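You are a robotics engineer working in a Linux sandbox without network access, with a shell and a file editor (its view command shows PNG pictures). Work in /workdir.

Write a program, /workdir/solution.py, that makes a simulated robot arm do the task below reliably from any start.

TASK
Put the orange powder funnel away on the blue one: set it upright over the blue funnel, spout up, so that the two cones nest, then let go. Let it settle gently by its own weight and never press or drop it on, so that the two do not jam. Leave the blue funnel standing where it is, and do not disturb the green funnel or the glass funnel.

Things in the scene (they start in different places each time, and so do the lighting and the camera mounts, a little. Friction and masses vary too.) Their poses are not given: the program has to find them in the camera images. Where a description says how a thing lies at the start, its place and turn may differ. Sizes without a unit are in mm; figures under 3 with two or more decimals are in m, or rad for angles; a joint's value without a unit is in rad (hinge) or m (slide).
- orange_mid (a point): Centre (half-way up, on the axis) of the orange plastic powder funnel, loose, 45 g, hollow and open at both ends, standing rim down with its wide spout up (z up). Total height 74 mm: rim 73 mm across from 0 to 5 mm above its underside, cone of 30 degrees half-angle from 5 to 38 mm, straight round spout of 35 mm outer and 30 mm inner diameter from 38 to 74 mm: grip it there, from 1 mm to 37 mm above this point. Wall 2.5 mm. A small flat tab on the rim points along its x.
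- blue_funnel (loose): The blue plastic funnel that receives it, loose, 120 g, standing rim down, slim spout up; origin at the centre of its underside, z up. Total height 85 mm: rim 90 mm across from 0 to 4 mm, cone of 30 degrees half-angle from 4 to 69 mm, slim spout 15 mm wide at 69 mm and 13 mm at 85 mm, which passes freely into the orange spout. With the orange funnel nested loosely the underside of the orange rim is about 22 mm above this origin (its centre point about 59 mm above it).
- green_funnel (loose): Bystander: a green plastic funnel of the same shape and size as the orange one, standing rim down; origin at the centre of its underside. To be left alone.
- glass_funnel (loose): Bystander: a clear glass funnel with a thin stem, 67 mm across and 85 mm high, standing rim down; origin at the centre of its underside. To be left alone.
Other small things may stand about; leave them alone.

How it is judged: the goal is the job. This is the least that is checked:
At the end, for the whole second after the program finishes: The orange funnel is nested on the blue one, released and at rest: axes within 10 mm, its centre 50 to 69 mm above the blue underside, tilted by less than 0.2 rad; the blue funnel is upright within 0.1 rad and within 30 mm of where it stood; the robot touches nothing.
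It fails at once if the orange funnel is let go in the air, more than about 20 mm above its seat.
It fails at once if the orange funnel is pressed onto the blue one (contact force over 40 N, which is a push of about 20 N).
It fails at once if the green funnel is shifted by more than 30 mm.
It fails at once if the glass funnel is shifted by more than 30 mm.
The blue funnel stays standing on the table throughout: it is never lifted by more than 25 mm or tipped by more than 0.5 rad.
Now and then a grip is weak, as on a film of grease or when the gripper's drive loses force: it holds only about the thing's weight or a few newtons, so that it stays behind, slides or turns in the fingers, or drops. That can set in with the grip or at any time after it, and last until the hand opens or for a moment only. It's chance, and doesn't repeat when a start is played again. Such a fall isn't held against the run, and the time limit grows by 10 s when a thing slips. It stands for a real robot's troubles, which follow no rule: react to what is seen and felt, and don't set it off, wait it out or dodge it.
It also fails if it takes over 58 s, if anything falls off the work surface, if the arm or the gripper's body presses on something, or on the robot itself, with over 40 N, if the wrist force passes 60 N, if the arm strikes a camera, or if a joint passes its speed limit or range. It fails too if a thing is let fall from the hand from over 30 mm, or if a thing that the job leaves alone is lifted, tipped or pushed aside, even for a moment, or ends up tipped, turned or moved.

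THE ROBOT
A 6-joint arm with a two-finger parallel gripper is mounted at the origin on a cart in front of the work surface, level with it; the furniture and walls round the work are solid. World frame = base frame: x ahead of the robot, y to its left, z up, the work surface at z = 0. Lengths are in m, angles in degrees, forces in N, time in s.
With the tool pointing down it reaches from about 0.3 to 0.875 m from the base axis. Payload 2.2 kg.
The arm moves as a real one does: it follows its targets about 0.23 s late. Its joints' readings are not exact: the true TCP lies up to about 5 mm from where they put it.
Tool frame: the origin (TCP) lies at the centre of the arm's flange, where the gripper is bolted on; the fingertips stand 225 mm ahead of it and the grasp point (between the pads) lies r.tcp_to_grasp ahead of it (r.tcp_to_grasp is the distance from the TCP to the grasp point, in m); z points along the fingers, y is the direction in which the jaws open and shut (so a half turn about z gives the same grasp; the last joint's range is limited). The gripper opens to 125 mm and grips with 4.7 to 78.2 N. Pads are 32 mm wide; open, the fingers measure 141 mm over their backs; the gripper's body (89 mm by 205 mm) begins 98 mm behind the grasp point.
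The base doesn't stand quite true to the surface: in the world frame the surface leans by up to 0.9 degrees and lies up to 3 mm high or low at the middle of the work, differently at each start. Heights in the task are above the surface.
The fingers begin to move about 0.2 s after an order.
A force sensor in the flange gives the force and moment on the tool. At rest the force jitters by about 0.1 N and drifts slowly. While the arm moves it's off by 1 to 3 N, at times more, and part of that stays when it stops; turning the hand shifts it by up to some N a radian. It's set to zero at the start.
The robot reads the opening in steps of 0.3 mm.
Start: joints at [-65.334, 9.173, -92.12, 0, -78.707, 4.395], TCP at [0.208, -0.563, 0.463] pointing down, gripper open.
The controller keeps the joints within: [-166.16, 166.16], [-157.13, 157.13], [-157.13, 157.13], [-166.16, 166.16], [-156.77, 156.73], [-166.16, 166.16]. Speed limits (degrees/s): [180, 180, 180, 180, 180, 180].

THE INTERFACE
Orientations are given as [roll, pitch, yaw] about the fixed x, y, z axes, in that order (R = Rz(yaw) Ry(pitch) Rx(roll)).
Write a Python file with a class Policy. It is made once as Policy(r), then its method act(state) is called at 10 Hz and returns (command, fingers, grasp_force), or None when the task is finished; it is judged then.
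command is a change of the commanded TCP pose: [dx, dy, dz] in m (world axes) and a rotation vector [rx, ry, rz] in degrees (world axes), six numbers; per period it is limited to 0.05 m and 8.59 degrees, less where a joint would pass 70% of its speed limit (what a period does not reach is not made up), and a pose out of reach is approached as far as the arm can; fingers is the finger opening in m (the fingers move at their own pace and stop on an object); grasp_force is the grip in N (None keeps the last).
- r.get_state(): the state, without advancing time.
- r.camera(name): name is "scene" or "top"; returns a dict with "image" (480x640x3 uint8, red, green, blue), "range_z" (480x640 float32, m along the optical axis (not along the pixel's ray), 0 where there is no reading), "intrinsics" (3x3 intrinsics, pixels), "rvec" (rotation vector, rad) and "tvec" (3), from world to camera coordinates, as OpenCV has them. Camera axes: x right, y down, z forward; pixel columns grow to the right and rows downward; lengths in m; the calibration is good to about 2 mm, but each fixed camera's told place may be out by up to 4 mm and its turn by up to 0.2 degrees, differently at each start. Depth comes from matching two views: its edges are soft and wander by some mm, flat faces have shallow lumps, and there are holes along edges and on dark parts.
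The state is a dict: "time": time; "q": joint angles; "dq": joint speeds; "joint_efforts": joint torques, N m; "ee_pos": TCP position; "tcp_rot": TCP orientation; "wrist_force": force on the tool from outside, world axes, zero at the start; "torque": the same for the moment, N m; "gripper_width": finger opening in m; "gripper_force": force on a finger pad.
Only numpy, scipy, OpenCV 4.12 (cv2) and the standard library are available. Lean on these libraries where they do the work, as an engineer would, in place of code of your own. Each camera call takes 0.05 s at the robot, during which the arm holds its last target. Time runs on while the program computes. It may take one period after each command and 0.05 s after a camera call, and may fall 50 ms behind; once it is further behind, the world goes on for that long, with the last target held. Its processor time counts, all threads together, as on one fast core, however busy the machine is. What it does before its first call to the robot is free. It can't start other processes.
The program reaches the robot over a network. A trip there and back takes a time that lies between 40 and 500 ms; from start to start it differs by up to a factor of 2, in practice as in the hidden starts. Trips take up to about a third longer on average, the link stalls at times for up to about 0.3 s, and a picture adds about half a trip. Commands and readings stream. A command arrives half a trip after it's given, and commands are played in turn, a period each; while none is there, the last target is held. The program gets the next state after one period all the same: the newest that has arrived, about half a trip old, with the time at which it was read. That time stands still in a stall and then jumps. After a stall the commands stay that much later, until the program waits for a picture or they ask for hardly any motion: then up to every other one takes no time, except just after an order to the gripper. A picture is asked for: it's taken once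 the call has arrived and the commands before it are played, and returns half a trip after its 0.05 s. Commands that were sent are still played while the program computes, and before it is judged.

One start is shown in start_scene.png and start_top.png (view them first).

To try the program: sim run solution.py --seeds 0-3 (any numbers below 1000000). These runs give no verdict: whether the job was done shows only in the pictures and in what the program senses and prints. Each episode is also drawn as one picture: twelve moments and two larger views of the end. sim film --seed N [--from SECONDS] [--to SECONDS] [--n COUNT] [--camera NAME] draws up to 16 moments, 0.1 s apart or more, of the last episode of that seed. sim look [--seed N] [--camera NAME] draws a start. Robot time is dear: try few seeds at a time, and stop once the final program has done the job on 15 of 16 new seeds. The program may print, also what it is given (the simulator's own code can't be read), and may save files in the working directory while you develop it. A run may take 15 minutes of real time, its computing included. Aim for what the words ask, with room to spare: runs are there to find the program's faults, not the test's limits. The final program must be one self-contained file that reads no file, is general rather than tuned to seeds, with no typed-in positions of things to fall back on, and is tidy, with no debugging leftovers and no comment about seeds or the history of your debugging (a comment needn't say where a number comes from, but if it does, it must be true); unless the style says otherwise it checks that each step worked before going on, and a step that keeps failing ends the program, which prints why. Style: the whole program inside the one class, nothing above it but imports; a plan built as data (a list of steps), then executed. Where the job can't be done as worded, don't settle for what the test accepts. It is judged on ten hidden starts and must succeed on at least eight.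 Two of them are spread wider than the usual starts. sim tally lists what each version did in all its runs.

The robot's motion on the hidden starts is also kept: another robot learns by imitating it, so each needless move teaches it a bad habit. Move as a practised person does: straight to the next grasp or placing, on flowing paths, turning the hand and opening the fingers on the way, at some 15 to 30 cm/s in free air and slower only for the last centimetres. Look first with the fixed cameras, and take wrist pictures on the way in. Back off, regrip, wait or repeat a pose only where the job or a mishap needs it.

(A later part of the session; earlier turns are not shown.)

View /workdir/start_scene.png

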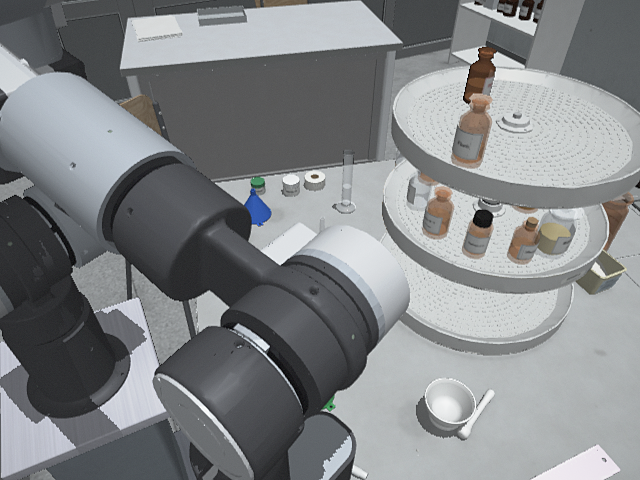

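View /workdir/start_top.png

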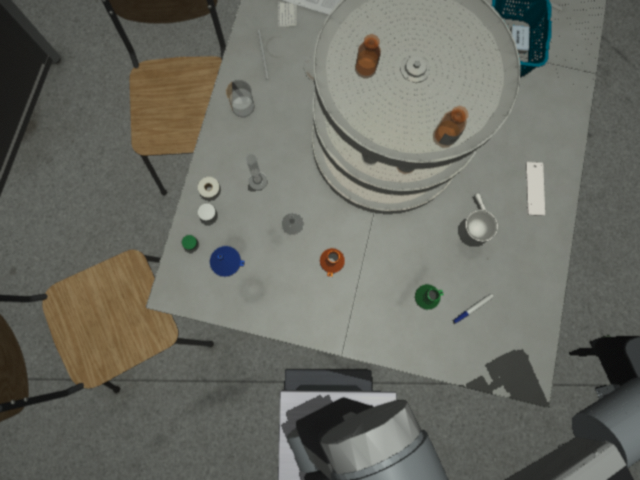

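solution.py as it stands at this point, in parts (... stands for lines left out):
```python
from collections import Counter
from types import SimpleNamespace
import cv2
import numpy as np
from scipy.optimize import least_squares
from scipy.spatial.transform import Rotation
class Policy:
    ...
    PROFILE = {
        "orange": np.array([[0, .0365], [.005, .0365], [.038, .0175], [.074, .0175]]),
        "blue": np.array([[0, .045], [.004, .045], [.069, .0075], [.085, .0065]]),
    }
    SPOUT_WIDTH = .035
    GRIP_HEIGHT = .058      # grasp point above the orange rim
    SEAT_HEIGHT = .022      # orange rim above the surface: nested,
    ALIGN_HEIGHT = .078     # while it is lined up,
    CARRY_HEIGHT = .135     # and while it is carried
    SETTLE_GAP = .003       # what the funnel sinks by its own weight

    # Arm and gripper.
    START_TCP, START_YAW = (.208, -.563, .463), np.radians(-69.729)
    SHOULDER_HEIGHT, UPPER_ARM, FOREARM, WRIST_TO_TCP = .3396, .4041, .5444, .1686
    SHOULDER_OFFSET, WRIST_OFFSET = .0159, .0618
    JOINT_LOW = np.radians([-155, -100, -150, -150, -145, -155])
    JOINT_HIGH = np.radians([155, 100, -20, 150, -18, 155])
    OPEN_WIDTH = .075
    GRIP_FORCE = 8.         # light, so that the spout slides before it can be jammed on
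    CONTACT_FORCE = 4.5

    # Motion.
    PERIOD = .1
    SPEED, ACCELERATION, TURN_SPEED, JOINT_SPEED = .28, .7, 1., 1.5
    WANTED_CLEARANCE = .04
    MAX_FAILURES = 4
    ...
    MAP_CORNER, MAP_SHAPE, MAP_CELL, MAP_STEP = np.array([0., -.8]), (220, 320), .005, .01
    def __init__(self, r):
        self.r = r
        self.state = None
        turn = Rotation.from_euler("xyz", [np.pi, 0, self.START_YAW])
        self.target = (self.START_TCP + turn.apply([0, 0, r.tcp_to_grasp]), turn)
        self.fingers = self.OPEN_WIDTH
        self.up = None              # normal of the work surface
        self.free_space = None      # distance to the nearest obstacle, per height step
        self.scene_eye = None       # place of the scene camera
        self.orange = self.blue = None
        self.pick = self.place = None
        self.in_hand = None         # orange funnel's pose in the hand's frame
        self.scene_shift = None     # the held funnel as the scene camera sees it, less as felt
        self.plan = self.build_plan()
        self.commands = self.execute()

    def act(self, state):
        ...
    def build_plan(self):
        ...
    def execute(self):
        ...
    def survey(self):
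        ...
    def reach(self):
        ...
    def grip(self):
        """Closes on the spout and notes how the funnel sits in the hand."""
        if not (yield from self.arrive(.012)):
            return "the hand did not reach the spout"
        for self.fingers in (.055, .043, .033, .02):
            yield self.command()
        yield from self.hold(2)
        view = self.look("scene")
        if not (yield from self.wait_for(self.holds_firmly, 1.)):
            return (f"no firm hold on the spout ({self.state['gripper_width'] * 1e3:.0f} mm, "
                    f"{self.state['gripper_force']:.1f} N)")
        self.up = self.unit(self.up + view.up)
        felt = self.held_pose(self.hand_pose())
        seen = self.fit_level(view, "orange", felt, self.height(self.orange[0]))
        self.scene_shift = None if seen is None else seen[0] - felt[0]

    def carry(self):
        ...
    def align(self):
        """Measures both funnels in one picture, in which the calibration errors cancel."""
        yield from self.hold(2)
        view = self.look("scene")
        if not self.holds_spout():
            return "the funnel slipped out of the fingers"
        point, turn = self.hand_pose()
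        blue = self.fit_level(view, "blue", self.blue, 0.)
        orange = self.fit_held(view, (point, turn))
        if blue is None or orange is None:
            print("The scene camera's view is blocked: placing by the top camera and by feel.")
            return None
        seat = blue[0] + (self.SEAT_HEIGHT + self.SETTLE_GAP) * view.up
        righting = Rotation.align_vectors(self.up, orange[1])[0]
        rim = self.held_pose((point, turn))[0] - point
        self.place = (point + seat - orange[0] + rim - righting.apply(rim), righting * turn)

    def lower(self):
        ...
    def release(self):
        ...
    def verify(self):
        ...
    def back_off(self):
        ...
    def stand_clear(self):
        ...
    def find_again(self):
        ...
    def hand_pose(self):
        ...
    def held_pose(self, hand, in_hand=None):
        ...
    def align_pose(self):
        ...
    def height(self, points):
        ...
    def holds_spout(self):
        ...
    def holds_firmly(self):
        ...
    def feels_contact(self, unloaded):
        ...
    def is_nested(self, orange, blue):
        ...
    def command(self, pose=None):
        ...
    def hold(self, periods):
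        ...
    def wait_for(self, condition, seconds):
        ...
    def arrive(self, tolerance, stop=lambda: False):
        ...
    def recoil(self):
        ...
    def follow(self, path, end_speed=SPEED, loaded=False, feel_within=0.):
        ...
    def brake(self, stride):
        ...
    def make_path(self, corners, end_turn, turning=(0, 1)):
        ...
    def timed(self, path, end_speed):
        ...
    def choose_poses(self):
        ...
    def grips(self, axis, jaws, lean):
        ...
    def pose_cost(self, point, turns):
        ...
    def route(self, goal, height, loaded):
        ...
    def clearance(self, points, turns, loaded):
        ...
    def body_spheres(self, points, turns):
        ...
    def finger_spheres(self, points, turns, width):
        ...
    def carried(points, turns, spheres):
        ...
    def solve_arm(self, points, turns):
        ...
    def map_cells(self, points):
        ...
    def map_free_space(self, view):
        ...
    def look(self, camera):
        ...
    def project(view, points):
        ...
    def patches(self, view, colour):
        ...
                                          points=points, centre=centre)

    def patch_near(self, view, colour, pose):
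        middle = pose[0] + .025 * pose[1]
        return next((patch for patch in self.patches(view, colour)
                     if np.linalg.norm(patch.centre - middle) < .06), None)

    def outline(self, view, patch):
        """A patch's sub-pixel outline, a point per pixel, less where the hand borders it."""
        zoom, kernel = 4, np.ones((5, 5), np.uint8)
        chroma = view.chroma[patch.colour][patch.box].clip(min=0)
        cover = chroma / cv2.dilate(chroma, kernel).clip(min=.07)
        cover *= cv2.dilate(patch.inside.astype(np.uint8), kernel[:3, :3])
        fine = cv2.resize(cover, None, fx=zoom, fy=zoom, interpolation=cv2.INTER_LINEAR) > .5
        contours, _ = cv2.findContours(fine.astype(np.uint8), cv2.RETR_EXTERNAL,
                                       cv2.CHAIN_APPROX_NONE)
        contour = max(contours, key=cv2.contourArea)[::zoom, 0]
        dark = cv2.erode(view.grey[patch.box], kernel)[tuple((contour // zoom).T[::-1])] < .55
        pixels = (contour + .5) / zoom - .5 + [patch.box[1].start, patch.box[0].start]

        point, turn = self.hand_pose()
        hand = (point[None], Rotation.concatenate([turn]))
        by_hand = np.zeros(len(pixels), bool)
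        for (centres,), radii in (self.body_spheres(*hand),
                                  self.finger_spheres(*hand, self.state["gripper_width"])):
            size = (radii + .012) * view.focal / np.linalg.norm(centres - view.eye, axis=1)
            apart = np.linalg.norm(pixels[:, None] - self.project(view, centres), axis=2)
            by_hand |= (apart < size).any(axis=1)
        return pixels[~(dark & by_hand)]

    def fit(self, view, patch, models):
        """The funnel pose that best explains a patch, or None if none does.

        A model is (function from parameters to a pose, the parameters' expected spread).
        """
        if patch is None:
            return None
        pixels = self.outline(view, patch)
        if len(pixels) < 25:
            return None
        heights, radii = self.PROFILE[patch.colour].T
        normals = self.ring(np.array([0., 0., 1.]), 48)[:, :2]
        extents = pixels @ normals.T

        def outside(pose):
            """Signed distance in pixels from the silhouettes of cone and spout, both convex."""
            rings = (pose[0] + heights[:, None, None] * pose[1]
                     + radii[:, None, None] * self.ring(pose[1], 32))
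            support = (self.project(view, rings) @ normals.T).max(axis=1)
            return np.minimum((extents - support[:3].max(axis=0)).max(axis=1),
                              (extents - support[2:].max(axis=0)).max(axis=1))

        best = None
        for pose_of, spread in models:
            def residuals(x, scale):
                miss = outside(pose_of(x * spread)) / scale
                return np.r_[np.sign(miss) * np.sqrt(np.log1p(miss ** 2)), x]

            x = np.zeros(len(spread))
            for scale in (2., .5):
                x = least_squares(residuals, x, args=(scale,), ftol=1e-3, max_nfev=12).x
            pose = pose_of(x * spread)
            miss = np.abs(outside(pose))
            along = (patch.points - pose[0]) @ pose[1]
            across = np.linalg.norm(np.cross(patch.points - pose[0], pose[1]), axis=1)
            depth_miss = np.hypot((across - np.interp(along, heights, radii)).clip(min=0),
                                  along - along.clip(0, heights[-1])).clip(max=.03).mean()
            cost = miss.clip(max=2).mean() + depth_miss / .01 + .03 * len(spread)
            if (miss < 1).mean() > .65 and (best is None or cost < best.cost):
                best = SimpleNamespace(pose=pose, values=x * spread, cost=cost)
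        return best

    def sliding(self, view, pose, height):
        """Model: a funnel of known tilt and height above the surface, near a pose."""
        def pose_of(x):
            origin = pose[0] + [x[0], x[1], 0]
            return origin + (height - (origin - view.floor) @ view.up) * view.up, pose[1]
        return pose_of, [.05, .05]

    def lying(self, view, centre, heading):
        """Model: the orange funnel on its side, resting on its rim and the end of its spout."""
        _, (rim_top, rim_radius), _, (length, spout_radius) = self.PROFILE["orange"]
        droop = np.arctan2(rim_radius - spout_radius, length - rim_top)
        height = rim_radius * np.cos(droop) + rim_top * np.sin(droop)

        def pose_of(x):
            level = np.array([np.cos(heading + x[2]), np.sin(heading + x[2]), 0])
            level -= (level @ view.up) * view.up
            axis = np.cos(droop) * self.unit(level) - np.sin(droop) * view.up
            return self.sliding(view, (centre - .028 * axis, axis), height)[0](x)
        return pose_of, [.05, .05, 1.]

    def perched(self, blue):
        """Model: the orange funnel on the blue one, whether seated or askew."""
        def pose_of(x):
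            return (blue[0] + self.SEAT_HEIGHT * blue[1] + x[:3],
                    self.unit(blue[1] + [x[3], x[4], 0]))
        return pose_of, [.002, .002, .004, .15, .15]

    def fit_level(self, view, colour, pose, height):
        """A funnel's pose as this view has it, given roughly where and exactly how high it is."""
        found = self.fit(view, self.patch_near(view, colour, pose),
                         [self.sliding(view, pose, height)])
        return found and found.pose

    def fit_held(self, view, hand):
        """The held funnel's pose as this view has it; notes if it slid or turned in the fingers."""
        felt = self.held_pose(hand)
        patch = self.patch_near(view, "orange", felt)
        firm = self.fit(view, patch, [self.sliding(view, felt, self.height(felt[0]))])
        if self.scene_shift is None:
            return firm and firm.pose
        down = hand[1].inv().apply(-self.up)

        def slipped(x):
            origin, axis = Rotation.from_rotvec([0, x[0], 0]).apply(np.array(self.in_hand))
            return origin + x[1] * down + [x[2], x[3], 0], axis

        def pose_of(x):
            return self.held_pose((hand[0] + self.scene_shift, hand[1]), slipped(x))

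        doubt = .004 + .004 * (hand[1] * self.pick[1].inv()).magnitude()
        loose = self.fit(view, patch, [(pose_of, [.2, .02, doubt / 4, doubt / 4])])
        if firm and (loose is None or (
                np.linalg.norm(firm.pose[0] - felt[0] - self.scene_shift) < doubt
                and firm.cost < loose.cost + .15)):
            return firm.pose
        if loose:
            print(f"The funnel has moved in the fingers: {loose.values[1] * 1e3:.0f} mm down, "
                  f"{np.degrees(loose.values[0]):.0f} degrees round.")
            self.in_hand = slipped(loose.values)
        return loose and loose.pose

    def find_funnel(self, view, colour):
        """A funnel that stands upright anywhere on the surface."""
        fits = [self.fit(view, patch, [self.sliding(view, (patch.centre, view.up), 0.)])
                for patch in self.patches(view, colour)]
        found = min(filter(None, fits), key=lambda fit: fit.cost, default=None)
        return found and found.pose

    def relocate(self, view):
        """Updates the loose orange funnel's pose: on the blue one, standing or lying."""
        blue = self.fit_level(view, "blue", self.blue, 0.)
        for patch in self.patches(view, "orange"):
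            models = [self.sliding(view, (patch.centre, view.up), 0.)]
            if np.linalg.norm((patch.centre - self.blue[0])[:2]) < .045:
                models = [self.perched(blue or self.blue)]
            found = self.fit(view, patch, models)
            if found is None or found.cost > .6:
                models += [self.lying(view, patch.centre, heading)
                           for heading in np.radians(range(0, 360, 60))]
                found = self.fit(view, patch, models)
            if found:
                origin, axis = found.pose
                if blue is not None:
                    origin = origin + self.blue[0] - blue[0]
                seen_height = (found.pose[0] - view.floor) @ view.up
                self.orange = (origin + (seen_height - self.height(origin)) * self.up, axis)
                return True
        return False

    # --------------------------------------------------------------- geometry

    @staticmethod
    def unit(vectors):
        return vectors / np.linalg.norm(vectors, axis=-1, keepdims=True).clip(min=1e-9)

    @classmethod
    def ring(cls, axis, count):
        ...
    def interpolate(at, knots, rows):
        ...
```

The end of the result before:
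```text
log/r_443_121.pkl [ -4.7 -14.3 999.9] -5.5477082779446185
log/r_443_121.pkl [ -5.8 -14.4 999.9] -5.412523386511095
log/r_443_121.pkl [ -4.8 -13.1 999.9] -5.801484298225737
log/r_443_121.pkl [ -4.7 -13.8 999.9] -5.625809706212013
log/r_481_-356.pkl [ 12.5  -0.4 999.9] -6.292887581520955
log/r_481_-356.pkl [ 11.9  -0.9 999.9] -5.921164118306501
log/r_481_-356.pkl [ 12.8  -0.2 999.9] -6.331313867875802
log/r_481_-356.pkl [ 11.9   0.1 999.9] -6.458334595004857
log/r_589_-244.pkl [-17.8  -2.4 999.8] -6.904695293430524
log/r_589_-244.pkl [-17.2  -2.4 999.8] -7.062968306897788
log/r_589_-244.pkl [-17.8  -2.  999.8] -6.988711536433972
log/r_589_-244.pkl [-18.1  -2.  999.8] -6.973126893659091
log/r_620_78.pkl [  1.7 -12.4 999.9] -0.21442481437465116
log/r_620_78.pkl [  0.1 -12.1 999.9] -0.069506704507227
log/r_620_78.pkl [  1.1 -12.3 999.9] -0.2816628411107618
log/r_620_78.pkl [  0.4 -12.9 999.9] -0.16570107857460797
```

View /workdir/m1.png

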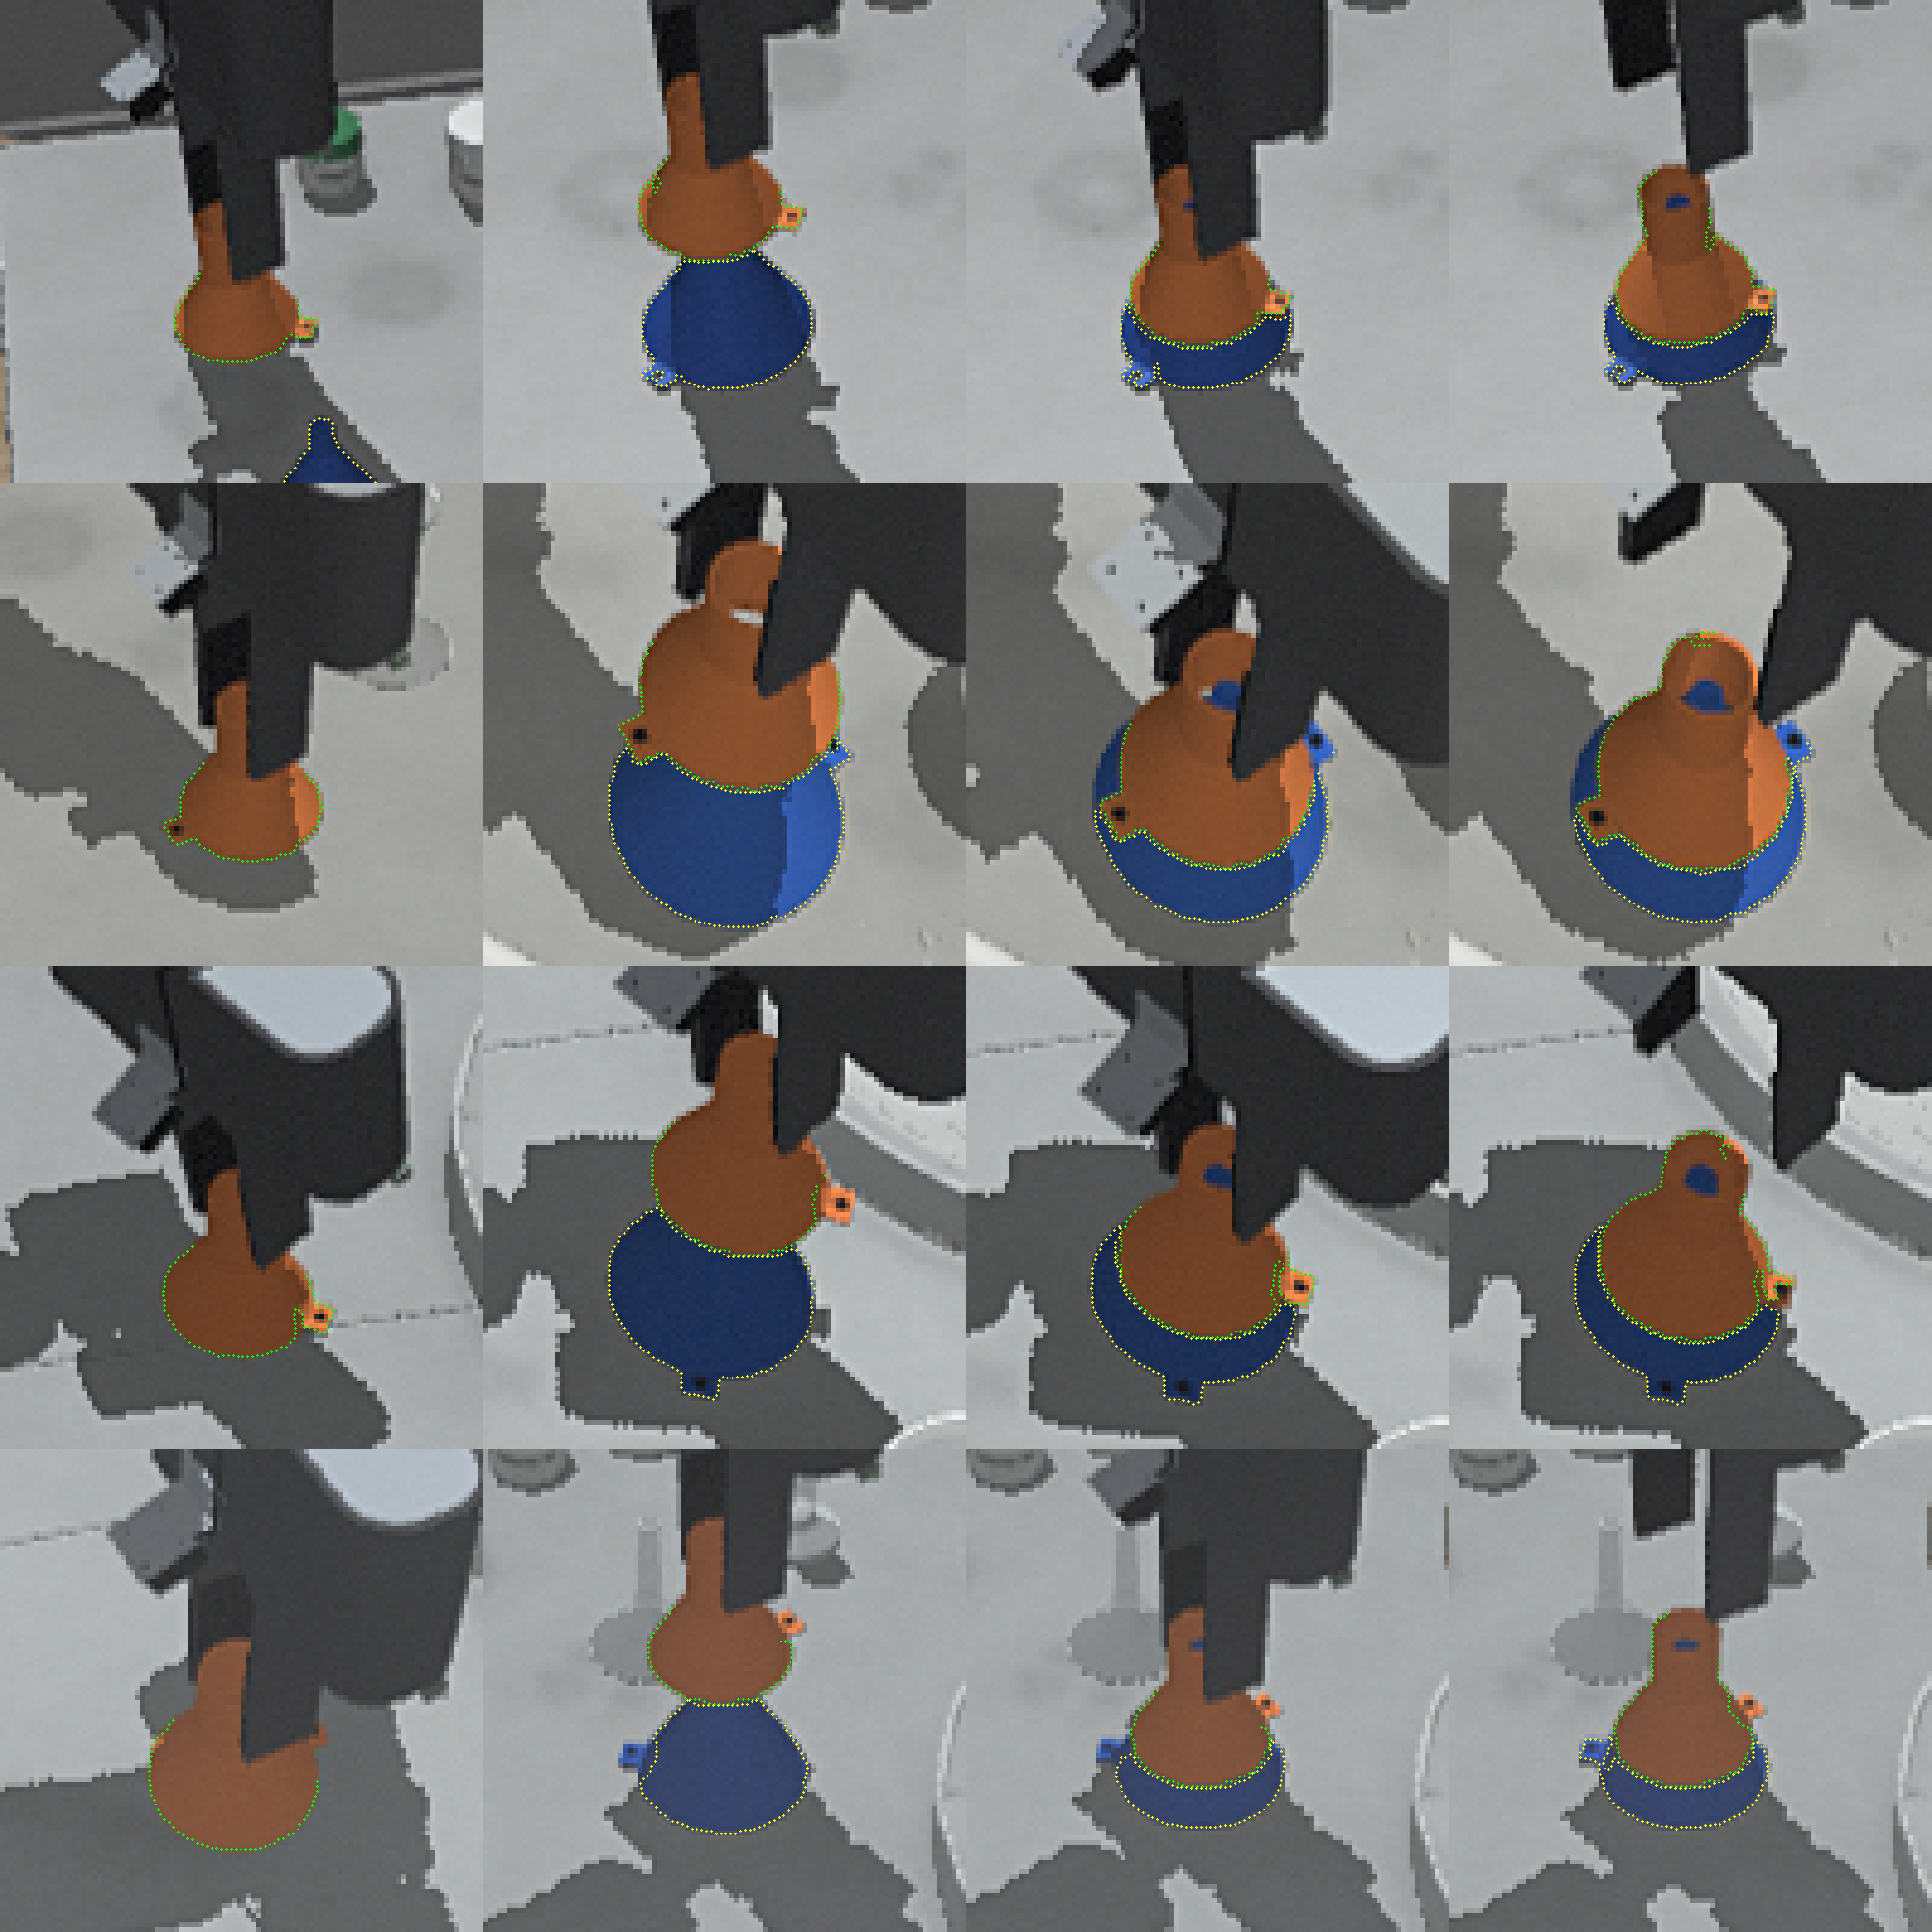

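```bash
cd /workdir; python3 - <<'E'
s=open('solution.py').read()
def rep(a,b):
    global s
    assert s.count(a)==1,a
    s=s.replace(a,b)
def between(a,b,new):
    global s
    i=s.index(a);j=s.index(b,i);s=s[:i]+new+s[j:]
rep('''        self.scene_shift = None     # the held funnel as the scene camera sees it, less as felt
''','''        self.hand_error = None      # the hand's place by the scene camera, less by the joints
''')
rep('''    OPEN_WIDTH = .075
''','''    PAD_WIDTH, FINGER_THICKNESS, FINGERTIP = .032, .008, .225
    OPEN_WIDTH = .075
''')
between('''        felt = self.held_pose(self.hand_pose())
        seen =''','''    def carry''','''        hand, height = self.hand_pose(), self.height(self.orange[0])
        self.hand_error = np.zeros(3)
        spread = [.02, .02, .004, .005, .01 if self.orange[1] @ self.up > .999 else .1]
        found = self.fit(view, self.patch_near(view, "orange", self.orange),
                         [self.held(view, hand, spread, height)])
        if found:
            self.in_hand = self.moved_in_hand(hand, *found.values[2:])
            self.hand_error[:] = *found.values[:2], height - self.height(self.held_pose(hand)[0])

''')
between('''    def outline''','''    def lying''','''    def outline(self, view, patch):
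        """A patch's sub-pixel outline, a point per pixel, less where something hides it."""
        zoom, kernel = 4, np.ones((5, 5), np.uint8)
        chroma = view.chroma[patch.colour][patch.box]
        chroma = chroma.clip(0, 1.3 * np.median(chroma[patch.inside]))
        cover = chroma / cv2.dilate(chroma, kernel).clip(min=.07)
        cover *= cv2.dilate(patch.inside.astype(np.uint8), kernel[:3, :3])
        fine = cv2.resize(cover, None, fx=zoom, fy=zoom, interpolation=cv2.INTER_LINEAR) > .4
        contours, _ = cv2.findContours(fine.astype(np.uint8), cv2.RETR_EXTERNAL,
                                       cv2.CHAIN_APPROX_NONE)
        contour = max(contours, key=cv2.contourArea)[::zoom, 0]
        cells = tuple((contour // zoom).T[::-1])
        pixels = (contour + .5) / zoom - .5 + [patch.box[1].start, patch.box[0].start]

        point, turn = self.hand_pose()
        (centres,), radii = self.body_spheres(point[None], Rotation.concatenate([turn]))
        size = (radii + .008) * view.focal / np.linalg.norm(centres - view.eye, axis=1)
        apart = np.linalg.norm(pixels[:, None] - self.project(view, centres), axis=2)
        hidden = (apart < size).any(axis=1) & (cv2.erode(view.grey[patch.box], kernel)[cells] < .5)
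        if patch.colour == "blue":
            hidden |= cv2.dilate(view.chroma["orange"][patch.box], kernel)[cells] > .08
        return pixels[~hidden]

    def fit(self, view, patch, models):
        """The funnel pose that best explains a patch, or None if none does.

        A model is (function, its parameters' expected spread). The function gives the
        funnel's origin and axis, followed by the corners of any finger in front of it.
        """
        if patch is None:
            return None
        pixels = self.outline(view, patch)
        if len(pixels) < 25:
            return None
        heights, radii = self.PROFILE[patch.colour].T
        normals = self.ring(np.array([0., 0., 1.]), 96)[:, :2]
        extents = pixels @ normals.T

        def outside(origin, axis, *fingers):
            """Signed distance in pixels from the visible silhouette, made of convex parts."""
            rings = (origin + heights[:, None, None] * axis
                     + radii[:, None, None] * self.ring(axis, 32))
            cone, spout, *covers = (
                (extents - (self.project(view, part.reshape(-1, 3)) @ normals.T).max(axis=0)).max(1)
                for part in (rings[:3], rings[2:], *fingers))
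            return np.max([np.minimum(cone, spout)] + [-cover for cover in covers], axis=0)

        best = None
        for shape_of, spread in models:
            def misses(x):
                """The last parameter lets the outline lie a little wide or narrow all round."""
                return outside(*shape_of(x[:-1] * spread)) - .3 * x[-1]

            def residuals(x, scale):
                miss = misses(x) / scale
                return np.r_[.6 * np.sign(miss) * np.sqrt(np.log1p(miss ** 2)), x]

            x = np.zeros(len(spread) + 1)
            for scale in (2., .5):
                x = least_squares(residuals, x, args=(scale,), ftol=1e-3, max_nfev=12).x
            origin, axis, *_ = shape_of(x[:-1] * spread)
            miss = np.abs(misses(x))
            along = (patch.points - origin) @ axis
            across = np.linalg.norm(np.cross(patch.points - origin, axis), axis=1)
            depth_miss = np.hypot((across - np.interp(along, heights, radii)).clip(min=0),
                                  along - along.clip(0, heights[-1])).clip(max=.03).mean()
            cost = miss.clip(max=2).mean() + depth_miss / .01
            if (miss < 1).mean() > .6 and abs(x[-1]) < 3 and (best is None or cost < best.cost):
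                best = SimpleNamespace(pose=(origin, axis), values=x[:-1] * spread, cost=cost)
        return best

    @staticmethod
    def at_height(view, point, height):
        return point + (height - (point - view.floor) @ view.up) * view.up

    def standing(self, view, near):
        """Model: a funnel upright on the surface."""
        return lambda x: (self.at_height(view, near + [*x, 0], 0), view.up), [.05, .05]

''')
rep('''        def pose_of(x):
            level''','''        def shape_of(x):
            level''')
rep('''            return self.sliding(view, (centre - .028 * axis, axis), height)[0](x)
        return pose_of, [.05, .05, 1.]''','''            return self.at_height(view, centre - .028 * axis + [*x[:2], 0], height), axis
        return shape_of, [.05, .05, 1.]''')
between('''    def perched''','''    # --------------------------------------------------------------- geometry''','''    def perched(self, blue):
        """Model: the orange funnel on the blue one, whether seated or askew."""
        def shape_of(x):
            return blue[0] + self.SEAT_HEIGHT * blue[1] + x[:3], self.unit(blue[1] + [*x[3:], 0])
        return shape_of, [.002, .002, .004, .15, .15]

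    def held(self, view, hand, spread, known_height=None):
        """Model: the funnel behind the nearer finger; hand error in x, y and motion in the hand."""
        point, turn = hand
        side = np.sign(turn.apply([0, 1, 0]) @ (view.eye - point))
        finger = point + turn.apply([
            [x * self.PAD_WIDTH, side * (self.SPOUT_WIDTH / 2 + y), z]
            for x in (-.5, .5) for y in (0, self.FINGER_THICKNESS)
            for z in (-.1, self.FINGERTIP - self.r.tcp_to_grasp)])

        def shape_of(x):
            origin, axis = self.held_pose(hand, self.moved_in_hand(hand, *x[2:]))
            height = self.height(origin + self.hand_error) if known_height is None else known_height
            seen = self.at_height(view, origin + self.hand_error + [*x[:2], 0], height)
            return seen, axis, finger + seen - origin
        return shape_of, spread

    def moved_in_hand(self, hand, slide=0., shift=0., swing=0.):
        """The pose in the hand after a slide down, a shift across the pads and a swing."""
        down = hand[1].inv().apply(-self.up)
        origin, axis = Rotation.from_rotvec([0, swing, 0]).apply(np.array(self.in_hand))
        return origin + slide * down + shift * np.array([down[2], 0, -down[0]]), axis

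    def fit_blue(self, view):
        """The blue funnel's pose as this view has it."""
        patch = self.patch_near(view, "blue", self.blue)
        found = self.fit(view, patch, [self.standing(view, self.blue[0])])
        return found and found.pose

    def fit_held(self, view, hand):
        """The held funnel's pose as this view has it; notes if it has moved in the fingers."""
        patch = self.patch_near(view, "orange", self.held_pose(hand))
        found = self.fit(view, patch, [self.held(view, hand, [.005, .005, .008, .004, .2])])
        if found and (np.abs(found.values[2:]) > [.003, .005, .07]).any():
            print(f"The funnel has moved in the fingers: {found.values[2] * 1e3:.0f} mm down, "
                  f"{np.degrees(found.values[4]):.0f} degrees round.")
            self.in_hand = self.moved_in_hand(hand, *found.values[2:])
        else:
            found = self.fit(view, patch, [self.held(view, hand, [.02, .02])]) or found
        return found and found.pose

    def find_funnel(self, view, colour):
        """A funnel that stands upright anywhere on the surface."""
        fits = [self.fit(view, patch, [self.standing(view, patch.centre)])
                for patch in self.patches(view, colour)]
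        found = min(filter(None, fits), key=lambda fit: fit.cost, default=None)
        return found and found.pose

    def relocate(self, view):
        """Updates the loose orange funnel's pose: on the blue one, standing or lying."""
        blue = self.fit_blue(view) or (self.at_height(view, self.blue[0], 0), view.up)
        for patch in self.patches(view, "orange"):
            if np.linalg.norm((patch.centre - blue[0])[:2]) < .04:
                models = [self.perched(blue)]
            else:
                models = [self.standing(view, patch.centre)]
                models += [self.lying(view, patch.centre, heading)
                           for heading in np.radians(range(0, 360, 60))]
            found = self.fit(view, patch, models)
            if found:
                origin = found.pose[0] + self.blue[0] - blue[0]
                height = (found.pose[0] - view.floor) @ view.up
                self.orange = (origin + (height - self.height(origin)) * self.up, found.pose[1])
                return True
        return False

''')
rep('self.fit_level(view, "blue", self.blue, 0.)','self.fit_blue(view)')
open('solution.py','w').write(s)
E
cat > rp.py <<'E'
import numpy as np,pickle,glob,time,cv2,sys
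from solution import Policy
from scipy.spatial.transform import Rotation as Ro
np.set_printoptions(precision=1,suppress=True,linewidth=200)
class R:
    tcp_to_grasp=.2134
    def camera(s,n):
        _,c,s.st=s.pics.pop(0); return c
    def get_state(s): return s.st
class P(Policy):
    def fit(s,v,p,m):
        t=time.time();f=Policy.fit(s,v,p,m)
        if s.v: print('   fit',p and p.colour,f and f.pose[0]*1e3,f and f.values*1e3,f and round(f.cost,2),round(time.time()-t,3))
        return f
    def holds_firmly(s): return True
for th in eval(sys.argv[1]):
  P.FINGER_THICKNESS=th;print('TH',th)
  for f in sys.argv[2:]:
    log,pics=pickle.load(open(f,'rb'));r=R();r.pics=list(pics);p=P(r);p.state=log[0][0];p.v=0
    list(p.survey());p.choose_poses();p.target=p.pick;p.v=1;print(f,pics[2][2]['gripper_width'],pics[2][2]['gripper_force'])
    list(p.grip());list(p.align())
    if len(pics)>5: v=p.look('scene');b=p.fit_blue(v);o=p.fit_held(v,p.hand_pose());print('  pre',(o[0]-b[0])*1e3)
    list(p.verify())
E
OMP_NUM_THREADS=1 python3 rp.py "[.008,.004]" log/r_*.pkl
cat > tr.py <<'E'
import numpy as np,pickle,sys
from scipy.spatial.transform import Rotation as Ro
np.set_printoptions(precision=1,suppress=True,linewidth=200)
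log,pics=pickle.load(open(sys.argv[1],'rb'))
for st,p,R,w in log:
  if float(sys.argv[2])<st['time']<float(sys.argv[3]):
    g=st['ee_pos']+Ro.from_euler('xyz',st['tcp_rot'],degrees=True).apply([0,0,.2134])
    print('%.2f'%st['time'],p*1000,(g-p)*1000,st['wrist_force'],round(w,3),round(st['gripper_width'],4),round(st['gripper_force'],1))
E
python3 tr.py log/r_620_78.pkl 2.6 11
```

```text
2.68 [ 509.2 -223.8  100.2] [-60.1 -67.8  81.8] [-6.3 -2.1 -1.5] 0.075 0.0749 0.0
2.79 [ 509.2 -223.7   85. ] [-41.  -46.9  89.6] [-5.3 -1.4  0.3] 0.075 0.0749 0.0
2.88 [ 509.2 -223.6   73.8] [-25.8 -30.8  90.9] [-5.  -2.5  1.2] 0.075 0.0749 0.0
3.00 [ 509.2 -223.5   65.4] [-10.3 -14.9  80.4] [-5.  -3.4  0.7] 0.075 0.0749 0.0
3.09 [ 509.2 -223.4   60.3] [-4. -7. 67.] [-5.7 -0.4 -0.1] 0.075 0.0749 0.0
3.19 [ 509.2 -223.4   57.2] [-1.5 -2.4 50.9] [-5.9 -2.7 -0.6] 0.075 0.0749 0.0
3.29 [ 509.2 -223.4   57.2] [-0.2 -0.6 35.2] [-6.2 -2.2 -1. ] 0.075 0.0749 0.0
3.38 [ 509.2 -223.4   57.2] [ 0.1 -0.3 24.6] [-6.3 -2.7 -0.7] 0.075 0.0749 0.0
3.50 [ 509.2 -223.4   57.2] [ 0.  -0.1 12.7] [-6.  -1.6 -0.8] 0.075 0.0749 0.0
3.60 [ 509.2 -223.4   57.2] [ 0.1 -0.1  6.7] [-6.6 -2.7 -1.5] 0.055 0.0749 0.0
3.70 [ 509.2 -223.4   57.2] [ 0.  -0.   3.4] [-6.3 -2.2 -0.6] 0.043 0.0749 0.0
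3.77 [ 509.2 -223.4   57.2] [ 0.2 -0.1  2.4] [-6.2 -2.5 -0.6] 0.033 0.0749 0.0
3.90 [ 509.2 -223.4   57.2] [ 0.3 -0.1  1.4] [-6.1 -3.1 -0.4] 0.02 0.0749 0.0
3.98 [ 509.2 -223.4   57.2] [ 0.2 -0.   1.1] [-6.5 -2.4  0. ] 0.02 0.0749 0.0
4.08 [ 509.2 -223.4   57.2] [0.1 0.  0.8] [-6.6 -2.1 -0.1] 0.02 0.0611 0.0
4.19 [ 509.2 -223.5   60.7] [ 0.   0.1 -2.9] [-6.6 -2.1 -0.1] 0.02 0.0458 0.0
4.62 [ 509.2 -223.6   70.2] [ -0.    0.2 -12.5] [-6.5 -2.2  0.3] 0.02 0.0347 8.0
4.73 [ 509.2 -223.7   86.5] [ -0.1   0.3 -28.8] [-6.2 -2.3  0.4] 0.02 0.0347 8.0
4.83 [ 509.3 -224.   109.2] [ -0.1   0.6 -51.5] [-6.6 -2.   0.4] 0.02 0.0347 8.0
4.91 [ 509.5 -223.9  136.1] [ -0.3   0.5 -78.4] [-5.5 -2.4 -1.1] 0.02 0.0347 8.0
5.03 [ 511.8 -218.   162.2] [  -5.1   -4.4 -101.5] [-6.5 -2.4 -1.9] 0.02 0.0347 8.0
5.13 [ 518.  -201.5  182.2] [ -11.2  -20.8 -110.8] [-7.2 -2.8 -2.9] 0.02 0.0347 8.0
5.23 [ 526.8 -177.8  191.1] [ -18.3  -45.  -102.4] [-5.5 -2.9 -2.1] 0.02 0.0347 8.0
5.32 [ 536.1 -152.6  192.3] [-26.9 -70.5 -85.9] [-6.1 -2.5 -3.2] 0.02 0.0347 8.0
5.42 [ 545.5 -127.2  192.5] [-34.9 -94.5 -60.2] [-6.7 -3.7 -1.3] 0.02 0.0347 8.0
5.53 [ 554.8 -101.9  192.8] [ -40.3 -112.   -34.9] [-6.6 -4.  -0.2] 0.02 0.0347 8.0
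5.62 [564.2 -76.6 193. ] [ -43.8 -124.   -18.4] [-6.5 -3.  -0.2] 0.02 0.0347 8.0
5.73 [573.5 -51.3 193.3] [ -45.  -127.3   -7.2] [-6.  -3.6  2. ] 0.02 0.0347 8.0
5.83 [582.9 -26.  193.5] [ -46.9 -131.1   -3.3] [-5.8 -3.6 -0.5] 0.02 0.0347 8.0
5.89 [592.2  -0.6 193.8] [ -50.6 -140.2   -1.5] [-6.6 -3.9 -0.2] 0.02 0.0347 8.0
6.03 [601.6  24.7 193.7] [ -47.6 -132.4    0.7] [-6.5 -1.9  0.1] 0.02 0.0347 8.0
6.12 [610.3  48.4 188.4] [ -47.2 -130.9    6.5] [-6.3 -2.6 -0.8] 0.02 0.0347 8.0
6.22 [616.   64.  177.4] [ -43.7 -121.3   17.8] [-7.5 -3.9 -0.9] 0.02 0.0347 8.0
6.33 [618.8  71.8 165. ] [ -36.4 -101.8   30.5] [-6.4 -3.3 -0.4] 0.02 0.0347 8.0
6.42 [620.   75.2 154.3] [-29.8 -84.1  41.2] [-8.1 -2.2 -1.3] 0.02 0.0347 8.0
6.53 [620.5  76.5 146. ] [-19.5 -56.5  47.9] [-6.6 -3.   0.1] 0.02 0.0347 8.0
6.61 [620.6  76.9 140.5] [-14.2 -40.3  49.5] [-6.5 -1.6 -0.6] 0.02 0.0347 8.0
6.73 [620.6  77.  137.6] [ -7.  -19.8  40.7] [-5.7 -2.3 -0.1] 0.02 0.0347 8.0
6.81 [620.6  77.  137.6] [ -4.9 -12.4  31.9] [-5.8 -2.3 -1.2] 0.02 0.0347 8.0
6.92 [620.6  77.  137.6] [-2.  -6.  21.1] [-7.  -1.9 -0.7] 0.02 0.0347 8.0
7.03 [621.   76.9 134.3] [-0.3 -2.7 16.5] [-5.6 -3.  -1.4] 0.02 0.0347 8.0
7.42 [621.8  76.7 124.3] [-0.9  0.  14.8] [-6.1 -2.8 -1.4] 0.02 0.0347 8.0
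7.54 [622.3  76.7 112.2] [-1.6  0.2 26.4] [-5.3 -1.8 -0.7] 0.02 0.0347 8.0
7.63 [622.6  76.7 103.1] [-1.8  0.3 35.2] [-5.5 -2.3 -0.7] 0.02 0.0347 8.0
7.74 [622.7  76.7  96.3] [-1.4  0.4 40.8] [-5.8 -1.7 -0.2] 0.02 0.0347 8.0
7.85 [622.7  76.8  91.3] [-0.6  0.5 40.6] [-5.3 -2.4  0.5] 0.02 0.0347 8.0
7.92 [622.7  76.8  87.5] [-0.7  0.4 37.6] [-6.1 -2.2 -0.6] 0.02 0.0347 8.0
8.05 [622.7  76.8  84.7] [-1.3  0.4 27.8] [-5.9 -1.5 -1.4] 0.02 0.0347 8.0
8.15 [622.7  76.8  82.6] [-1.1  0.4 21.6] [-6.6 -2.6 -0.8] 0.02 0.0347 8.0
8.23 [622.7  76.9  81.4] [-0.7  0.5 17.4] [-6.5 -2.9  0. ] 0.02 0.0347 8.0
8.34 [622.7  76.9  81.4] [-0.3  0.5 11.8] [-6.5 -2.9  0.4] 0.02 0.0347 8.0
8.45 [622.7  76.9  81.4] [-0.1  0.5  7.6] [-6.2 -1.9 -0.1] 0.02 0.0347 8.0
8.54 [622.7  76.9  81.4] [-0.1  0.3  4.9] [-5.9 -2.2 -0.4] 0.02 0.0347 8.0
8.62 [622.7  76.9  81.4] [-0.1  0.5  3. ] [-6.4 -3.6 -0.9] 0.02 0.0347 8.0
8.75 [622.7  76.9  81.4] [-0.1  0.4  1.4] [-6.2 -2.5 -0.5] 0.02 0.0347 8.0
8.82 [622.7  76.9  81.4] [-0.   0.2  1.2] [-6.5 -2.6  0.3] 0.02 0.0347 8.0
8.94 [622.7  76.9  81.4] [0.1 0.2 1. ] [-6.5 -2.7  1.2] 0.039 0.0347 8.0
9.37 [622.7  76.9  81.4] [0.3 0.1 0.9] [-6.5 -3.1  3.7] 0.047 0.0347 8.0
9.45 [622.7  76.9  81.4] [0.3 0.1 0.8] [-6.9 -3.   4.1] 0.065 0.0347 8.0
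9.57 [622.7  76.9  81.4] [0.3 0.1 0.8] [-6.9 -3.   5. ] 0.065 0.0347 8.0
9.68 [622.7  76.9  81.4] [0.4 0.3 0.7] [-6.3 -3.5  1.4] 0.065 0.0356 0.0
9.75 [622.7  76.8  84.3] [-0.7  0.5 -3.5] [-6.6 -3.1 -0.7] 0.065 0.0383 0.0
9.86 [622.7  76.7  92.8] [ -0.8   0.5 -12.3] [-6.4 -2.7  0.1] 0.065 0.0458 0.0
9.97 [622.8  76.6 107.1] [ -1.    0.6 -26.7] [-6.6 -3.3  0.4] 0.065 0.0618 0.0
10.07 [622.8  76.4 125.7] [ -0.9   0.9 -45.2] [-6.2 -3.   0.6] 0.065 0.0644 0.0
10.18 [622.8  76.2 140. ] [ -1.2   0.9 -59.4] [-5.1 -2.7 -0.7] 0.065 0.0651 0.0
10.27 [622.8  76.2 148.5] [ -3.2   0.7 -65.1] [-6.9 -3.  -2.2] 0.065 0.0651 0.0
10.38 [622.8  76.1 151.4] [ -2.    0.9 -56.8] [-5.9 -1.8 -1.6] 0.065 0.0651 0.0
10.47 [622.8  76.1 151.4] [ -0.5   1.  -41.6] [-5.7 -1.9 -0.3] 0.065 0.0651 0.0
10.57 [622.8  76.1 151.4] [  0.8   0.8 -25.7] [-6.4 -2.7  0.5] 0.065 0.0651 0.0
bash:  1296 Killed                     OMP_NUM_THREADS=1 python3 rp.py "[.008,.004]" log/r_*.pkl
```

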